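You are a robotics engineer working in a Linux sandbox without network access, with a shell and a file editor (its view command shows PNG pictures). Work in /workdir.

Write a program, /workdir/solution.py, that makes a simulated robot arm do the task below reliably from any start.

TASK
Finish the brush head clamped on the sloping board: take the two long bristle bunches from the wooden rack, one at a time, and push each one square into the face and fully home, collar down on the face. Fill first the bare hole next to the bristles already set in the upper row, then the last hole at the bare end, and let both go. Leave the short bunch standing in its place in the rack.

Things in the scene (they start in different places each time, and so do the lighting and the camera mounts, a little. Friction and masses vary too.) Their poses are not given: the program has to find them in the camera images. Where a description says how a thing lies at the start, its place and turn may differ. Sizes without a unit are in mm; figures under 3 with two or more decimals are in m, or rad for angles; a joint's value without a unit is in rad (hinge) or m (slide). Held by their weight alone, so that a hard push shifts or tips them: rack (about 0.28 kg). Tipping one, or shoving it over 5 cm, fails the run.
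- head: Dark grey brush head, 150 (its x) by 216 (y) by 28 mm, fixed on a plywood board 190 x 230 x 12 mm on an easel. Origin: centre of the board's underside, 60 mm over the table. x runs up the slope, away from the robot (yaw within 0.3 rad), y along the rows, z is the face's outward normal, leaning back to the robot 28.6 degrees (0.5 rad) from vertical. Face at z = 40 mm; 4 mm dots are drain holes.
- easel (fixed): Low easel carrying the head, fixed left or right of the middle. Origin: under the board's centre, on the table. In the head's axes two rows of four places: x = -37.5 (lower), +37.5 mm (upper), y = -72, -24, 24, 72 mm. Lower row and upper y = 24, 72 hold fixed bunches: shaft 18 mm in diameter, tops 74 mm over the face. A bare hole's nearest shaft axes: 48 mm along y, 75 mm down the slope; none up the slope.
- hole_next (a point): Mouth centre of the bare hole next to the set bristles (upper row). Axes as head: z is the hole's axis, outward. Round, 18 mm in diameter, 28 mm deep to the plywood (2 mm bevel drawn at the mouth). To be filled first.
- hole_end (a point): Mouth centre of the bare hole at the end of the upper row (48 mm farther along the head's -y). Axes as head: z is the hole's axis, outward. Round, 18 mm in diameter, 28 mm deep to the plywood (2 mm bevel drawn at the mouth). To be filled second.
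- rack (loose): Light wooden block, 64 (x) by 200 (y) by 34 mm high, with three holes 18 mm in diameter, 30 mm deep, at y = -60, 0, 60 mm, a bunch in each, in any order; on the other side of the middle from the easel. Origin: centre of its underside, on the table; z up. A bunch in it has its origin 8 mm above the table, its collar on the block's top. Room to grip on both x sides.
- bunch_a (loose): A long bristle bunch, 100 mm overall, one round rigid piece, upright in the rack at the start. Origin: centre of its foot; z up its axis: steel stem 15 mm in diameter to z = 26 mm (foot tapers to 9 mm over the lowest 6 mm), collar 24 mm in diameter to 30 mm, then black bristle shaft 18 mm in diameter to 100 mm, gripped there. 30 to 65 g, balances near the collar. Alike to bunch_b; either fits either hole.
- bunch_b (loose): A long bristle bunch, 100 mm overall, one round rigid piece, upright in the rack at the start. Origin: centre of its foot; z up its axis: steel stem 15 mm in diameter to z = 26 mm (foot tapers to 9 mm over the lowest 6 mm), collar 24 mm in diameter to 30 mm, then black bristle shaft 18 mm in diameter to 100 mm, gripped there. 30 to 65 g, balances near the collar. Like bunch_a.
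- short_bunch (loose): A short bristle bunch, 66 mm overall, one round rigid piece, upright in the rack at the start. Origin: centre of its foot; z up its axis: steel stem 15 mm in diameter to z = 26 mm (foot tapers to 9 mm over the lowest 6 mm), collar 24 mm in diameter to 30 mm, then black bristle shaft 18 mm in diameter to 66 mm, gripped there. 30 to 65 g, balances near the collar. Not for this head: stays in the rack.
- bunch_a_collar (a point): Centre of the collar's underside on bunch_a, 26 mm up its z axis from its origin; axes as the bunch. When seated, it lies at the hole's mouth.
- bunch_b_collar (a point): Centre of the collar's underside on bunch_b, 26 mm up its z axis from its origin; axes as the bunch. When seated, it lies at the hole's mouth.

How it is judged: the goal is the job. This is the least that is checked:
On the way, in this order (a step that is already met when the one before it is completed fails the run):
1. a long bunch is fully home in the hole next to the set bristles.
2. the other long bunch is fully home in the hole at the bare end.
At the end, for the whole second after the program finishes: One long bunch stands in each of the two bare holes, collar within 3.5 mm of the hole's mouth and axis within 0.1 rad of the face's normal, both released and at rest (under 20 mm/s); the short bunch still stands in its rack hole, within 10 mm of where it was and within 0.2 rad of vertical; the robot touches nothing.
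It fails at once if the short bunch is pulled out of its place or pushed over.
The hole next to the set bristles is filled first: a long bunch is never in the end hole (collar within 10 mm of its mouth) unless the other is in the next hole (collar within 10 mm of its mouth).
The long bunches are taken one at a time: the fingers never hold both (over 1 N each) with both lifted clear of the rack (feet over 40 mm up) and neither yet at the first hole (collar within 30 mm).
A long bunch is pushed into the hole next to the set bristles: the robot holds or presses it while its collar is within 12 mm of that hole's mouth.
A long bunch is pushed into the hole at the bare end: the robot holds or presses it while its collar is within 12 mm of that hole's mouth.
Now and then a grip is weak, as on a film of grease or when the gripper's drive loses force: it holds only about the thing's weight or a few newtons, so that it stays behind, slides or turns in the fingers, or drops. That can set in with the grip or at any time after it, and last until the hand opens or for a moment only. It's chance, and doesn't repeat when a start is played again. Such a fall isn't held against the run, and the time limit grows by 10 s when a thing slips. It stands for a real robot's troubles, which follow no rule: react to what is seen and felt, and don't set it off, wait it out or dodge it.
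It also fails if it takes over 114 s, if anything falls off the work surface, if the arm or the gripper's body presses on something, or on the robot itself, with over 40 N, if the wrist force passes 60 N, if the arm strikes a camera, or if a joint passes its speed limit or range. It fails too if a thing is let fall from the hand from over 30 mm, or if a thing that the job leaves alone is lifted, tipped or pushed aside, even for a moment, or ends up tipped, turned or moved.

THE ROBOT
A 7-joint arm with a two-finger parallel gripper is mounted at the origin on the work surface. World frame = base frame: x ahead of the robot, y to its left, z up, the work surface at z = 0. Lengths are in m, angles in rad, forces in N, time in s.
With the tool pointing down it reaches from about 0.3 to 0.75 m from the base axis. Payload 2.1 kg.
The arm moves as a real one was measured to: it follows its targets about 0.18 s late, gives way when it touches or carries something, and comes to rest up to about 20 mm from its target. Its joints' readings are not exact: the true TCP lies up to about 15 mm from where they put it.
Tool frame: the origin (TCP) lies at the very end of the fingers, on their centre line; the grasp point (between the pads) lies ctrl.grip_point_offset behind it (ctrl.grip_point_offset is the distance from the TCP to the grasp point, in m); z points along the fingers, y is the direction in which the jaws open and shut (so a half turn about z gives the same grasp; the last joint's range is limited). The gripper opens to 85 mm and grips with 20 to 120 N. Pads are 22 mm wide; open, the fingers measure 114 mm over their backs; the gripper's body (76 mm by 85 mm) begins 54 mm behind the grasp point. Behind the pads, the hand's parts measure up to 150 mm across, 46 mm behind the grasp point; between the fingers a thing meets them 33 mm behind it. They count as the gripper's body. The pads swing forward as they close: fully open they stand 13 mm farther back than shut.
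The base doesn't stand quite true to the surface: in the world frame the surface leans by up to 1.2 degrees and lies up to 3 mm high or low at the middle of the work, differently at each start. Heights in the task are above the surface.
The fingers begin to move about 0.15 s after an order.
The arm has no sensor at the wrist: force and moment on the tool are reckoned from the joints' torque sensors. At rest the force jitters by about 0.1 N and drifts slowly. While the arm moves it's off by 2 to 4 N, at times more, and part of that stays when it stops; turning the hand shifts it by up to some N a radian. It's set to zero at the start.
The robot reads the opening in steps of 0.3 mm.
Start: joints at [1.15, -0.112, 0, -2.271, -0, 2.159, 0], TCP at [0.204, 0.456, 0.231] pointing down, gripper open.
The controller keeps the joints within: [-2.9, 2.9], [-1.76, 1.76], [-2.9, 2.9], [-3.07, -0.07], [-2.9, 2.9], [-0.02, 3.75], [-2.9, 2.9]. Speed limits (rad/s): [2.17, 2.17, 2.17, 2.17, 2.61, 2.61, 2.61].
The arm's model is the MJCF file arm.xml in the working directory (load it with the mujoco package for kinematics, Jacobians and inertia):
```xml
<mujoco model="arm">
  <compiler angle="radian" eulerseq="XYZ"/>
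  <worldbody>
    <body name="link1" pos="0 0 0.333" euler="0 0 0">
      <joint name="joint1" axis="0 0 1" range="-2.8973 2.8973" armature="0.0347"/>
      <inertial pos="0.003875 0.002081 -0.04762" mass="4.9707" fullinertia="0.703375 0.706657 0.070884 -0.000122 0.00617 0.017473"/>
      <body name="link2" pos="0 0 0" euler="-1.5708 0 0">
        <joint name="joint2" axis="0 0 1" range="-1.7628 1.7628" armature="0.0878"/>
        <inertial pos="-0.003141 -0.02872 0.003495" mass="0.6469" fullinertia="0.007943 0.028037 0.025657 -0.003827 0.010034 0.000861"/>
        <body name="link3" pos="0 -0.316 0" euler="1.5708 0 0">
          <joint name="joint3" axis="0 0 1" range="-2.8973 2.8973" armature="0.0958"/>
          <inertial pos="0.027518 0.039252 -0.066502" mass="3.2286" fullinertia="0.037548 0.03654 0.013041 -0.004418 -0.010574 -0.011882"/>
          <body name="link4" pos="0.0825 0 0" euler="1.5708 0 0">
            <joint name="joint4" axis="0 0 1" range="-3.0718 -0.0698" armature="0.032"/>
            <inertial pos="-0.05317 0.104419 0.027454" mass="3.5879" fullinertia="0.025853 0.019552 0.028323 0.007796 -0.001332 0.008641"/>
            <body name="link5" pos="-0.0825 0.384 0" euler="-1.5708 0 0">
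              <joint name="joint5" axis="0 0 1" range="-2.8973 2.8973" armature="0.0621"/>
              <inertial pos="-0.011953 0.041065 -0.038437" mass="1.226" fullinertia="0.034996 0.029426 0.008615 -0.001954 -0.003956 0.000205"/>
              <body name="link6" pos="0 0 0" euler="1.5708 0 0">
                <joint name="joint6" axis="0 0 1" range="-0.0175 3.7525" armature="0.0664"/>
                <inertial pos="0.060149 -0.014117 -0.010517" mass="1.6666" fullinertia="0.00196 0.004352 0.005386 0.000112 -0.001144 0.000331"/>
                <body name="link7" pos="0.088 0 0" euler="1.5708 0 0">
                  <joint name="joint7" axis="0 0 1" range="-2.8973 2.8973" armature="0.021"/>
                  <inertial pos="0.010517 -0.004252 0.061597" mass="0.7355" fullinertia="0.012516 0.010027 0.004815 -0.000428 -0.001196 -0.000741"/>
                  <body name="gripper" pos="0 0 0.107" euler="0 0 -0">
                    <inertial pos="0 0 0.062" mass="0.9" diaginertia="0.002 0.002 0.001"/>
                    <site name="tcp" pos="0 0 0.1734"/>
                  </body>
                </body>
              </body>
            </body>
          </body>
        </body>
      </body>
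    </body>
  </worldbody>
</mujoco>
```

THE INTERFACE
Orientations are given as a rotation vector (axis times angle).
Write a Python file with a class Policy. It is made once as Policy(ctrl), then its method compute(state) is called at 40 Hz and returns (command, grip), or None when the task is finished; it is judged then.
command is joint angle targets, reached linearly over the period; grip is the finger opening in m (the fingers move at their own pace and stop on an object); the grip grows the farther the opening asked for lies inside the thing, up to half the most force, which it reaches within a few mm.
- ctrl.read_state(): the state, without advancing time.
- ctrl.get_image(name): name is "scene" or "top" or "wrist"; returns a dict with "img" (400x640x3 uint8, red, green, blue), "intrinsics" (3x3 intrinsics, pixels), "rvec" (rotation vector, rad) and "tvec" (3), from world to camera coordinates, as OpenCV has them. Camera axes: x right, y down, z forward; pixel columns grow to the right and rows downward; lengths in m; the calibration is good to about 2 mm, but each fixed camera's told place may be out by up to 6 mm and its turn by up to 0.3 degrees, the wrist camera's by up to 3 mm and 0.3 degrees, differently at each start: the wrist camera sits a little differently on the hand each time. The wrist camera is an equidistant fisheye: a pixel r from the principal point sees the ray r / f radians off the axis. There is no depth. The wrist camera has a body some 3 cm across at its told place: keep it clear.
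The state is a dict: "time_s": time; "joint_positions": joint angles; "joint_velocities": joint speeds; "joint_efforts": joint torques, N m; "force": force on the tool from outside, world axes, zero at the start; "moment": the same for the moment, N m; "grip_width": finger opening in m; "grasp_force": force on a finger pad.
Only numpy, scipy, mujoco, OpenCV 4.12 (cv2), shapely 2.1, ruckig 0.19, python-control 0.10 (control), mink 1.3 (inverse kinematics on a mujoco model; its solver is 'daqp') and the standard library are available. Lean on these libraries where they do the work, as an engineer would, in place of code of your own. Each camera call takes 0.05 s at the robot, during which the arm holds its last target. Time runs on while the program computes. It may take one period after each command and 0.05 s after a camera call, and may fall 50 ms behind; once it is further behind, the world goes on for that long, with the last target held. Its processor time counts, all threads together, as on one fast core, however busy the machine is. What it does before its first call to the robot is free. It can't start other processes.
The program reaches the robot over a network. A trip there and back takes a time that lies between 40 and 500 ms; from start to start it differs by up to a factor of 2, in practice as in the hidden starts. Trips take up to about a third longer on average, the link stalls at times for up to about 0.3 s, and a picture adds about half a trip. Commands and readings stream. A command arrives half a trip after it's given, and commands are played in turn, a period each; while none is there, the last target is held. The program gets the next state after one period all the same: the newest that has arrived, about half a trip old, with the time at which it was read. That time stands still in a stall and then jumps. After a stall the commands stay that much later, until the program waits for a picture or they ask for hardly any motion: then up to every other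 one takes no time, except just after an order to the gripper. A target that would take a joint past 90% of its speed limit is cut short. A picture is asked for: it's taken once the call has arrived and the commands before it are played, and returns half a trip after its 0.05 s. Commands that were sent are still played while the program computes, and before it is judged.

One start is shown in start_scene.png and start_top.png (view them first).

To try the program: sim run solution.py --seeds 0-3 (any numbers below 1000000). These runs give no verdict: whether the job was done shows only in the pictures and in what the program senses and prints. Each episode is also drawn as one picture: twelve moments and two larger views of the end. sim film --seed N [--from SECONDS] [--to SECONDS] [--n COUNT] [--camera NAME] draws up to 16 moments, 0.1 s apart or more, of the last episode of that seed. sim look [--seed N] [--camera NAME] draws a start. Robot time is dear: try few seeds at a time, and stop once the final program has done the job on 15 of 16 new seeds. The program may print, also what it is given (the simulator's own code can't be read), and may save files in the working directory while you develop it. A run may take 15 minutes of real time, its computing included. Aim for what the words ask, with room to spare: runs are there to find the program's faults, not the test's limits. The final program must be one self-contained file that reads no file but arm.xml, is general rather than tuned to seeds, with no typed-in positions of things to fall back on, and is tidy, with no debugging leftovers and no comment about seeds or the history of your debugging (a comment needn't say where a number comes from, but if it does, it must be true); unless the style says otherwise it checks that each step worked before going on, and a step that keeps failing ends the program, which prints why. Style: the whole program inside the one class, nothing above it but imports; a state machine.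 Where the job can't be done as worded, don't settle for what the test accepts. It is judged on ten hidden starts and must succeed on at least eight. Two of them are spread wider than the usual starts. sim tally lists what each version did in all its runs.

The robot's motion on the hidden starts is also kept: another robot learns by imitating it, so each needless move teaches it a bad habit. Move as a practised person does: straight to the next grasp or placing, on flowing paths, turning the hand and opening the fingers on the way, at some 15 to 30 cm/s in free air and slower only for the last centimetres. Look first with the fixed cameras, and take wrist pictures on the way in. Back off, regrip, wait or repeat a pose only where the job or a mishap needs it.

View /workdir/start_scene.png

View /workdir/start_top.png

```bash
cd /workdir; ls -la; sim --help; sim run --help; sim look --help; sim film --help; nproc; python -V
```

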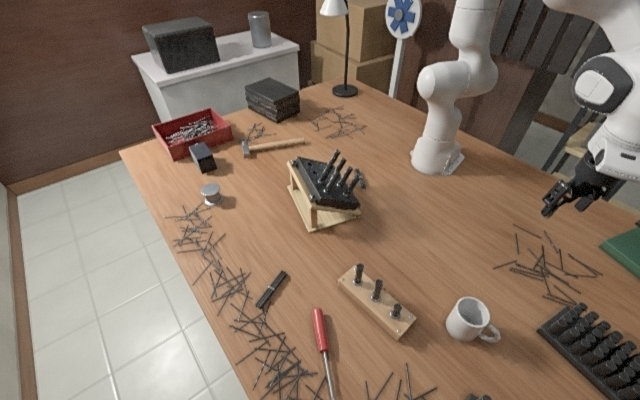

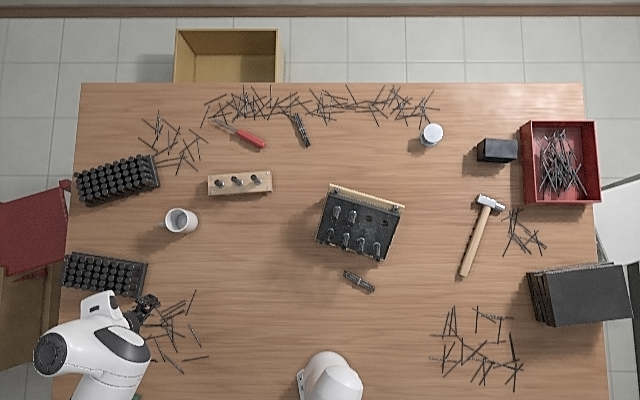

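```text
total 772
drwxr-xr-x  3 agent agent   4096 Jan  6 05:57 .
drwxr-xr-x 23 root  root    4096 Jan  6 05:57 ..
-rw-r--r--  1 agent agent   2535 Jan  1  1970 arm.xml
drwxr-xr-x  2 agent agent   4096 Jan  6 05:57 pics
-rw-r--r--  1 agent agent 383175 Jan  1  1970 start_scene.png
-rw-r--r--  1 agent agent 387188 Jan  1  1970 start_top.png
usage: sim [-h] {run,look,film,tally} ...

positional arguments:
  {run,look,film,tally}

options:
  -h, --help            show this help message and exit
usage: sim run [-h] [--seeds SEEDS] [--film] program

positional arguments:
  program

options:
  -h, --help     show this help message and exit
  --seeds SEEDS
  --film
usage: sim look [-h] [--seed SEED] [--camera CAMERA]

options:
  -h, --help       show this help message and exit
  --seed SEED
  --camera CAMERA
usage: sim film [-h] [--seed SEED] [--from START] [--to STOP] [--n N]
                [--camera CAMERA]

options:
  -h, --help       show this help message and exit
  --seed SEED
  --from START
  --to STOP
  --n N
  --camera CAMERA
4
Python 3.13.15
```

```bash
cd /workdir; for s in 1 2; do sim look --seed $s; done; sim look --seed 1 --camera wrist; ls -la pics; sim tally; python -c "import cv2,mujoco,scipy;print(cv2.__version__,mujoco.__version__,scipy.__version__)"; pip list 2>/dev/null
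```

```text
picture: /workdir/pics/look_1.png
picture: /workdir/pics/look_2.png
picture: /workdir/pics/look_3.png
total 1124
drwxr-xr-x 2 agent agent   4096 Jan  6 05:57 .
drwxr-xr-x 3 agent agent   4096 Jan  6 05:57 ..
-rw-r--r-- 1 agent agent 386166 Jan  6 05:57 look_1.png
-rw-r--r-- 1 agent agent 380173 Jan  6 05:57 look_2.png
-rw-r--r-- 1 agent agent 372085 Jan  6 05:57 look_3.png
no runs yet
4.12.0 3.10.0 1.16.1
```

View /workdir/pics/look_1.png

View /workdir/pics/look_2.png

View /workdir/pics/look_3.png

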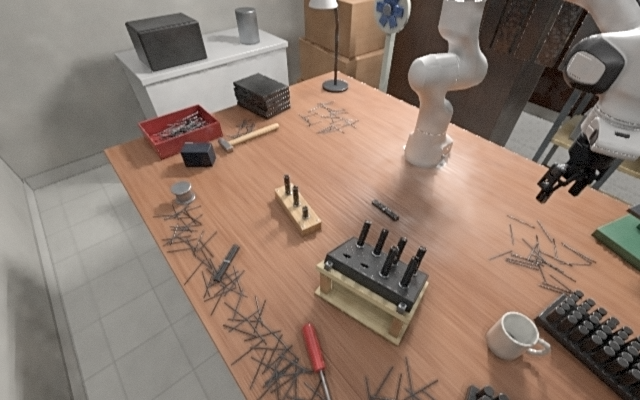

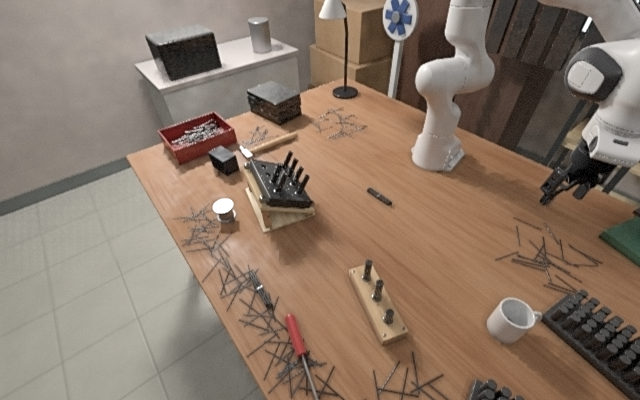

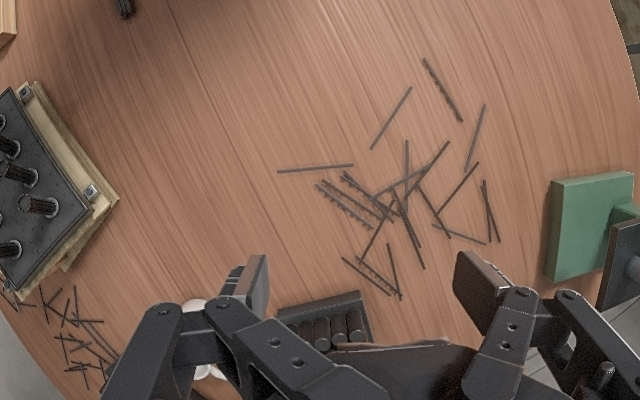

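```bash
mkdir -p /workdir/dev/data; cd /workdir; cat > dev/probe0.py <<'E'
import numpy as np, pickle, time, os
class Policy:
    def __init__(s, ctrl):
        s.c=ctrl
        print([a for a in dir(ctrl) if not a.startswith('_')], ctrl.grip_point_offset)
    def compute(s, st):
        d={'st':st}
        for n in ('top','scene','wrist'):
            d[n]=s.c.get_image(n); print(n, s.c.read_state()['time_s'])
        k=len([f for f in os.listdir('/workdir/dev/data') if f.startswith('start')])
        pickle.dump(d,open(f'/workdir/dev/data/start{k}.pkl','wb'))
        print(st)
        for n in ('top','scene','wrist'): print({k:(v.tolist() if hasattr(v,'tolist') else v) for k,v in d[n].items() if k!='img'})
        return None
E
sim run dev/probe0.py --seeds 0-1; ls dev/data
```

```text
seed 0: ran (2.83 s)
  peaks (forces smoothed over 0.04 s; joint_speed as a share of its limit): {'wrist_N': 0.05, 'joint_speed': 0.0}
  printed:
    ['Unreachable', 'get_image', 'grip_point_offset', 'read_state'] 0.0187
    top 0.3583
    scene 0.8833
    wrist 1.3917
    {'time_s': 0.0, 'joint_positions': array([ 1.14999252e+00, -1.07377698e-01,  1.41762215e-05, -2.27089923e+00,
           -1.71346031e-07,  2.15921500e+00,  1.42170388e-05]), 'joint_velocities': array([-0.00290964, -0.00110809, -0.00205347, -0.00014867,  0.00164909,
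            0.00469826,  0.00063774]), 'joint_efforts': array([ -0.13381055, -27.18861552,  -0.24268715,  22.66192457,
             0.56809782,   2.52427173,   0.03670716]), 'force': array([0., 0., 0.]), 'moment': array([-0.00319948, -0.00206954, -0.00481252]), 'grasp_force': 0.0, 'grip_width': 0.085544}
    {'intrinsics': [[385.0162875830838, 0.0, 322.51729153420234], [0.0, 385.0162875830838, 199.0092502109041], [0.0, 0.0, 1.0]], 'rvec': [2.1322958438441906, -2.149429955109229, 0.14873092156352316], 'tvec': [-0.005883072248379017, 0.5423510450236114, 1.1569037929026005]}
    {'intrinsics': [[302.3881542935987, 0.0, 323.4818734992188], [0.0, 302.3881542935987, 203.940100535414], [0.0, 0.0, 1.0]], 'rvec': [0.8780349037410794, 2.5521378440306366, -1.014150563730407], 'tvec': [0.40303286881464284, -0.171919261658199, 1.2133169554486491]}
    {'intrinsics': [[329.7753244413191, 0.0, 318.7294301533866], [0.0, 329.7753244413191, 200.62460956374886], [0.0, 0.0, 1.0]], 'rvec': [-0.6384125500788188, -2.9928628089871343, -0.40030695992500276], 'tvec': [0.02216049594654969, -0.5149274590428867, 0.24568597053298885]}
seed 1: ran (3.06 s)
  peaks (forces smoothed over 0.04 s; joint_speed as a share of its limit): {'wrist_N': 0.05, 'joint_speed': 0.0}
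  printed:
    ['Unreachable', 'get_image', 'grip_point_offset', 'read_state'] 0.0187
    top 0.3917
    scene 1.0083
    wrist 1.6
    {'time_s': 0.0, 'joint_positions': array([ 1.15000149e+00, -1.07373479e-01,  1.68404931e-06, -2.27090808e+00,
            2.55529552e-06,  2.15924575e+00, -3.90740984e-06]), 'joint_velocities': array([-0.0023462 , -0.00064672,  0.00357239,  0.00164526,  0.00149347,
            0.0024603 ,  0.00127567]), 'joint_efforts': array([ -0.41343136, -26.73593159,  -0.53930456,  22.82825587,
             0.57935253,   2.5649228 ,   0.03787729]), 'force': array([0., 0., 0.]), 'moment': array([ 0.00474905, -0.0108656 ,  0.0032147 ]), 'grasp_force': 0.0, 'grip_width': 0.085544}
    {'intrinsics': [[385.0162875830838, 0.0, 322.51729153420234], [0.0, 385.0162875830838, 199.0092502109041], [0.0, 0.0, 1.0]], 'rvec': [2.126578810598614, -2.169919247509271, 0.14956424074981226], 'tvec': [0.01609166291583267, 0.5391189528096572, 1.1813122960192006]}
    {'intrinsics': [[302.3881542935987, 0.0, 323.4818734992188], [0.0, 302.3881542935987, 203.940100535414], [0.0, 0.0, 1.0]], 'rvec': [0.9098434997089919, 2.5071375341429656, -1.0336849174886826], 'tvec': [0.3873149030187358, -0.18664053922762797, 1.1896843911356947]}
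    {'intrinsics': [[329.7753244413191, 0.0, 318.7294301533866], [0.0, 329.7753244413191, 200.62460956374886], [0.0, 0.0, 1.0]], 'rvec': [-0.6384118831374308, -2.992858286677928, -0.4003232551304614], 'tvec': [0.02215965177858009, -0.5149314076985047, 0.24568137845890095]}
2 run
start0.pkl
start1.pkl
```

```bash
cd /workdir; cat > dev/common.py <<'E'
import numpy as np, pickle, cv2, mujoco
from scipy.spatial.transform import Rotation as Rot
np.set_printoptions(precision=4, suppress=True, linewidth=160)
M=mujoco.MjModel.from_xml_path('/workdir/arm.xml'); D=mujoco.MjData(M)
def fk(q):
    D.qpos[:]=q; mujoco.mj_kinematics(M,D)
    T=np.eye(4); T[:3,:3]=D.site_xmat[0].reshape(3,3); T[:3,3]=D.site_xpos[0]; return T
def camT(c):
    T=np.eye(4); T[:3,:3]=Rot.from_rotvec(c['rvec']).as_matrix(); T[:3,3]=c['tvec']; return np.linalg.inv(T)
def save(name,img,s=1):
    if s!=1: img=cv2.resize(img,None,fx=s,fy=s,interpolation=cv2.INTER_CUBIC)
    cv2.imwrite('/workdir/dev/'+name+'.png',img[...,::-1] if img.ndim==3 else img)
E
cat > dev/a.py <<'E'
from common import *
for k in (0,1):
    d=pickle.load(open(f'data/start{k}.pkl','rb'))
    T=fk(d['st']['joint_positions']); print(T)
    print(np.linalg.inv(T)@camT(d['wrist']))
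    print(camT(d['top'])); print(camT(d['scene']))
    save(f'top{k}',d['top']['img'][120:300,170:470],4)
    save(f'scene{k}',d['scene']['img'][130:360,220:480],4)
E
cd dev; python a.py
```

View /workdir/dev/top0.png

View /workdir/dev/scene1.png

View /workdir/dev/top1.png

```text
[[ 0.4085  0.9128 -0.0018  0.204 ]
 [ 0.9128 -0.4085 -0.0039  0.456 ]
 [-0.0043 -0.     -1.      0.2292]
 [ 0.      0.      0.      1.    ]]
[[-0.0005  0.9637  0.267  -0.0679]
 [-1.     -0.0005 -0.0001  0.022 ]
 [ 0.     -0.267   0.9637 -0.1429]
 [ 0.      0.      0.      1.    ]]
[[-0.0073 -0.9891  0.1469  0.3665]
 [-0.9999  0.0086  0.008  -0.0199]
 [-0.0092 -0.1468 -0.9891  1.2239]
 [ 0.      0.      0.      1.    ]]
[[-0.7844  0.4403 -0.4369  0.9219]
 [ 0.6201  0.5743 -0.5346  0.4974]
 [ 0.0155 -0.6902 -0.7235  0.7529]
 [ 0.      0.      0.      1.    ]]
[[ 0.4085  0.9128 -0.0018  0.204 ]
 [ 0.9128 -0.4085 -0.0039  0.456 ]
 [-0.0043 -0.     -1.      0.2292]
 [ 0.      0.      0.      1.    ]]
[[-0.0005  0.9637  0.267  -0.0679]
 [-1.     -0.0005 -0.0001  0.022 ]
 [ 0.     -0.267   0.9637 -0.1429]
 [ 0.      0.      0.      1.    ]]
[[-0.02   -0.99    0.1396  0.3692]
 [-0.9998  0.0201 -0.0004  0.0057]
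 [-0.0024 -0.1395 -0.9902  1.245 ]
 [ 0.      0.      0.      1.    ]]
[[-0.7624  0.4464 -0.4686  0.936 ]
 [ 0.6469  0.5456 -0.5328  0.4851]
 [ 0.0178 -0.7093 -0.7047  0.6991]
 [ 0.      0.      0.      1.    ]]
```

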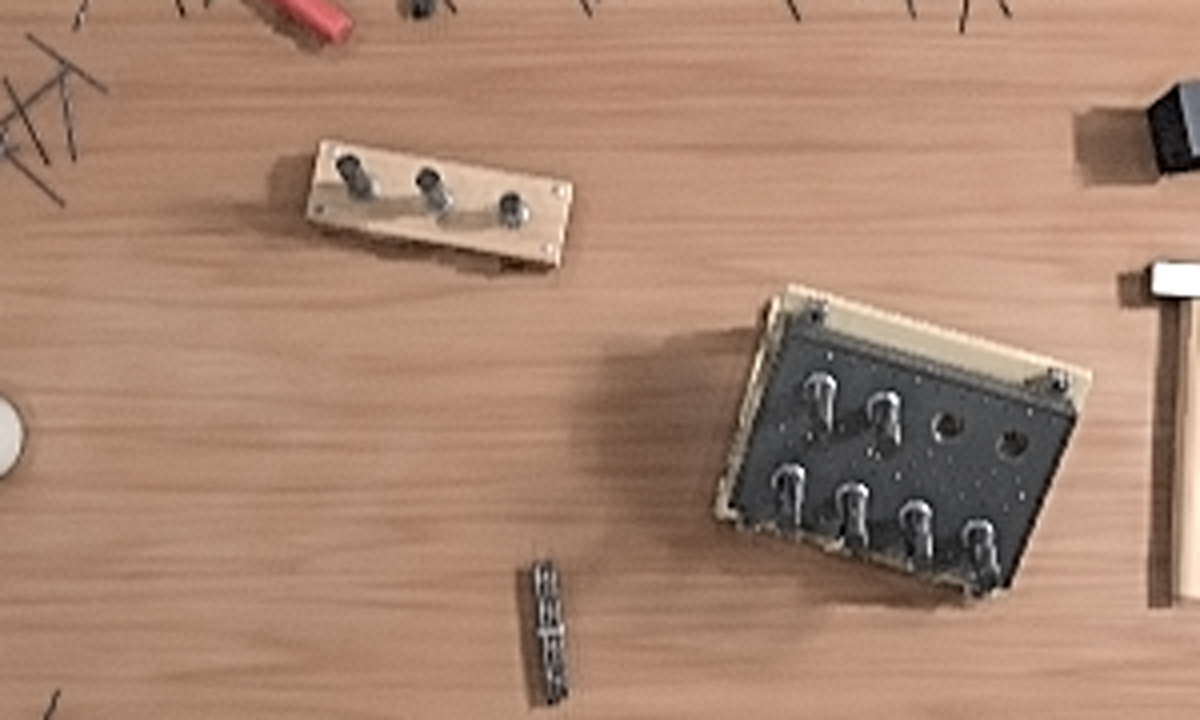

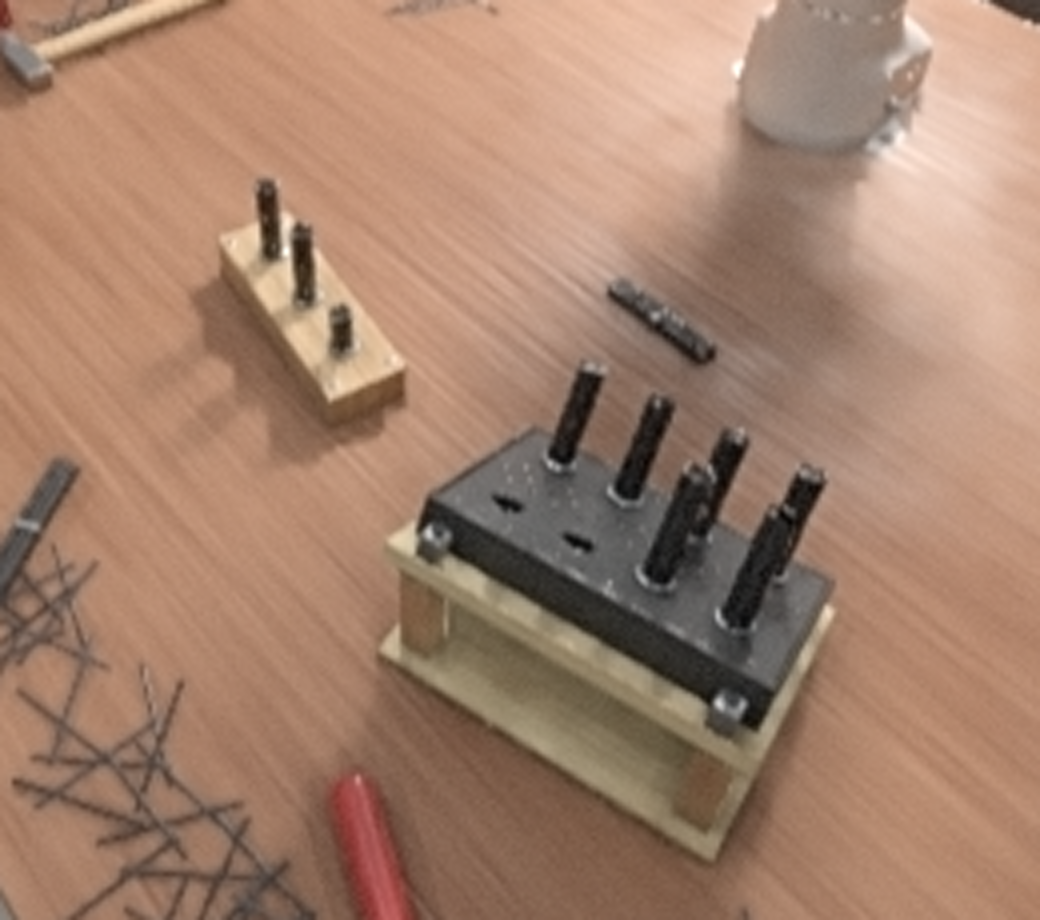

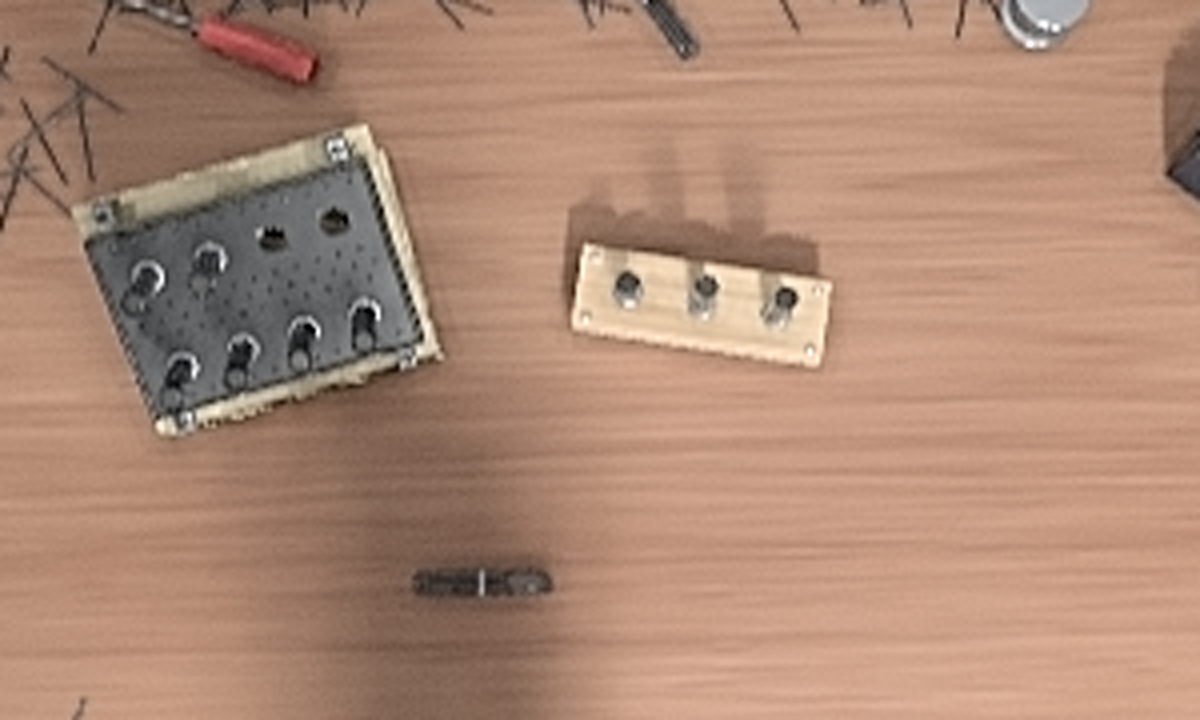

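```bash
cd /workdir; mkdir -p dev/looks; for s in $(seq 0 23); do for c in top scene; do f=$(sim look --seed $s --camera $c | sed 's/picture: //'); mv $f dev/looks/${c}_$s.png; done; done; cd dev; python - <<'E'
import cv2,numpy as np
ims=[cv2.imread(f'looks/top_{s}.png')[100:320,150:500] for s in range(24)]
cv2.imwrite('m.png',np.vstack([np.hstack(ims[i*4:i*4+4]) for i in range(6)]))
E
```

View /workdir/dev/m.png

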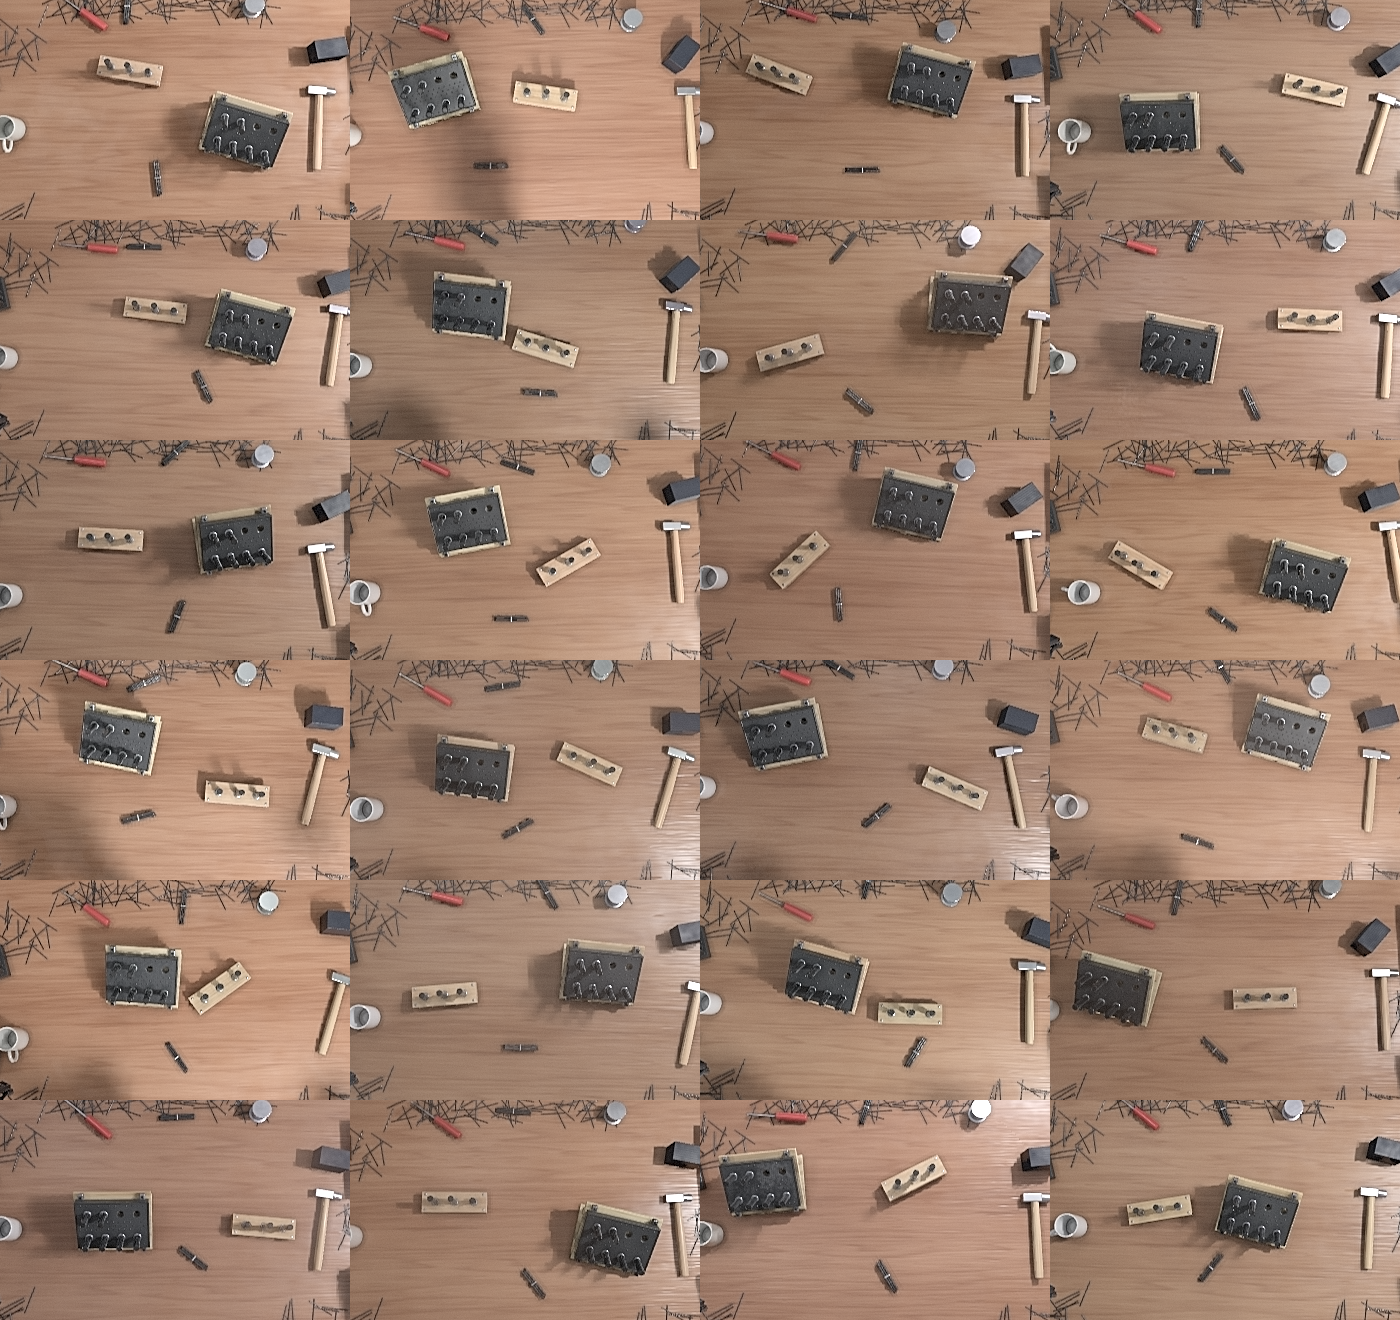

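```bash
cd /workdir/dev; cat > a.py <<'E'
from common import *
d=pickle.load(open('data/start0.pkl','rb'))
c=d['top'];T=camT(c);K=c['intrinsics']
def bp(u,v,z):
    r=T[:3,:3]@np.linalg.solve(K,[u/4+170-.375,v/4+120-.375,1]); return T[:3,3]+r*(z-T[2,3])/r[2]
print(bp(348,166,.108),bp(428,180,.108),bp(512,204,.074),bp(948,426,.113),bp(1013,443,.113))
E
python a.py
```

```text
[0.648  0.1846 0.108 ] [0.6367 0.1249 0.108 ] [0.6256 0.0649 0.074 ] [ 0.4504 -0.2526  0.113 ] [ 0.4378 -0.2987  0.113 ]
```

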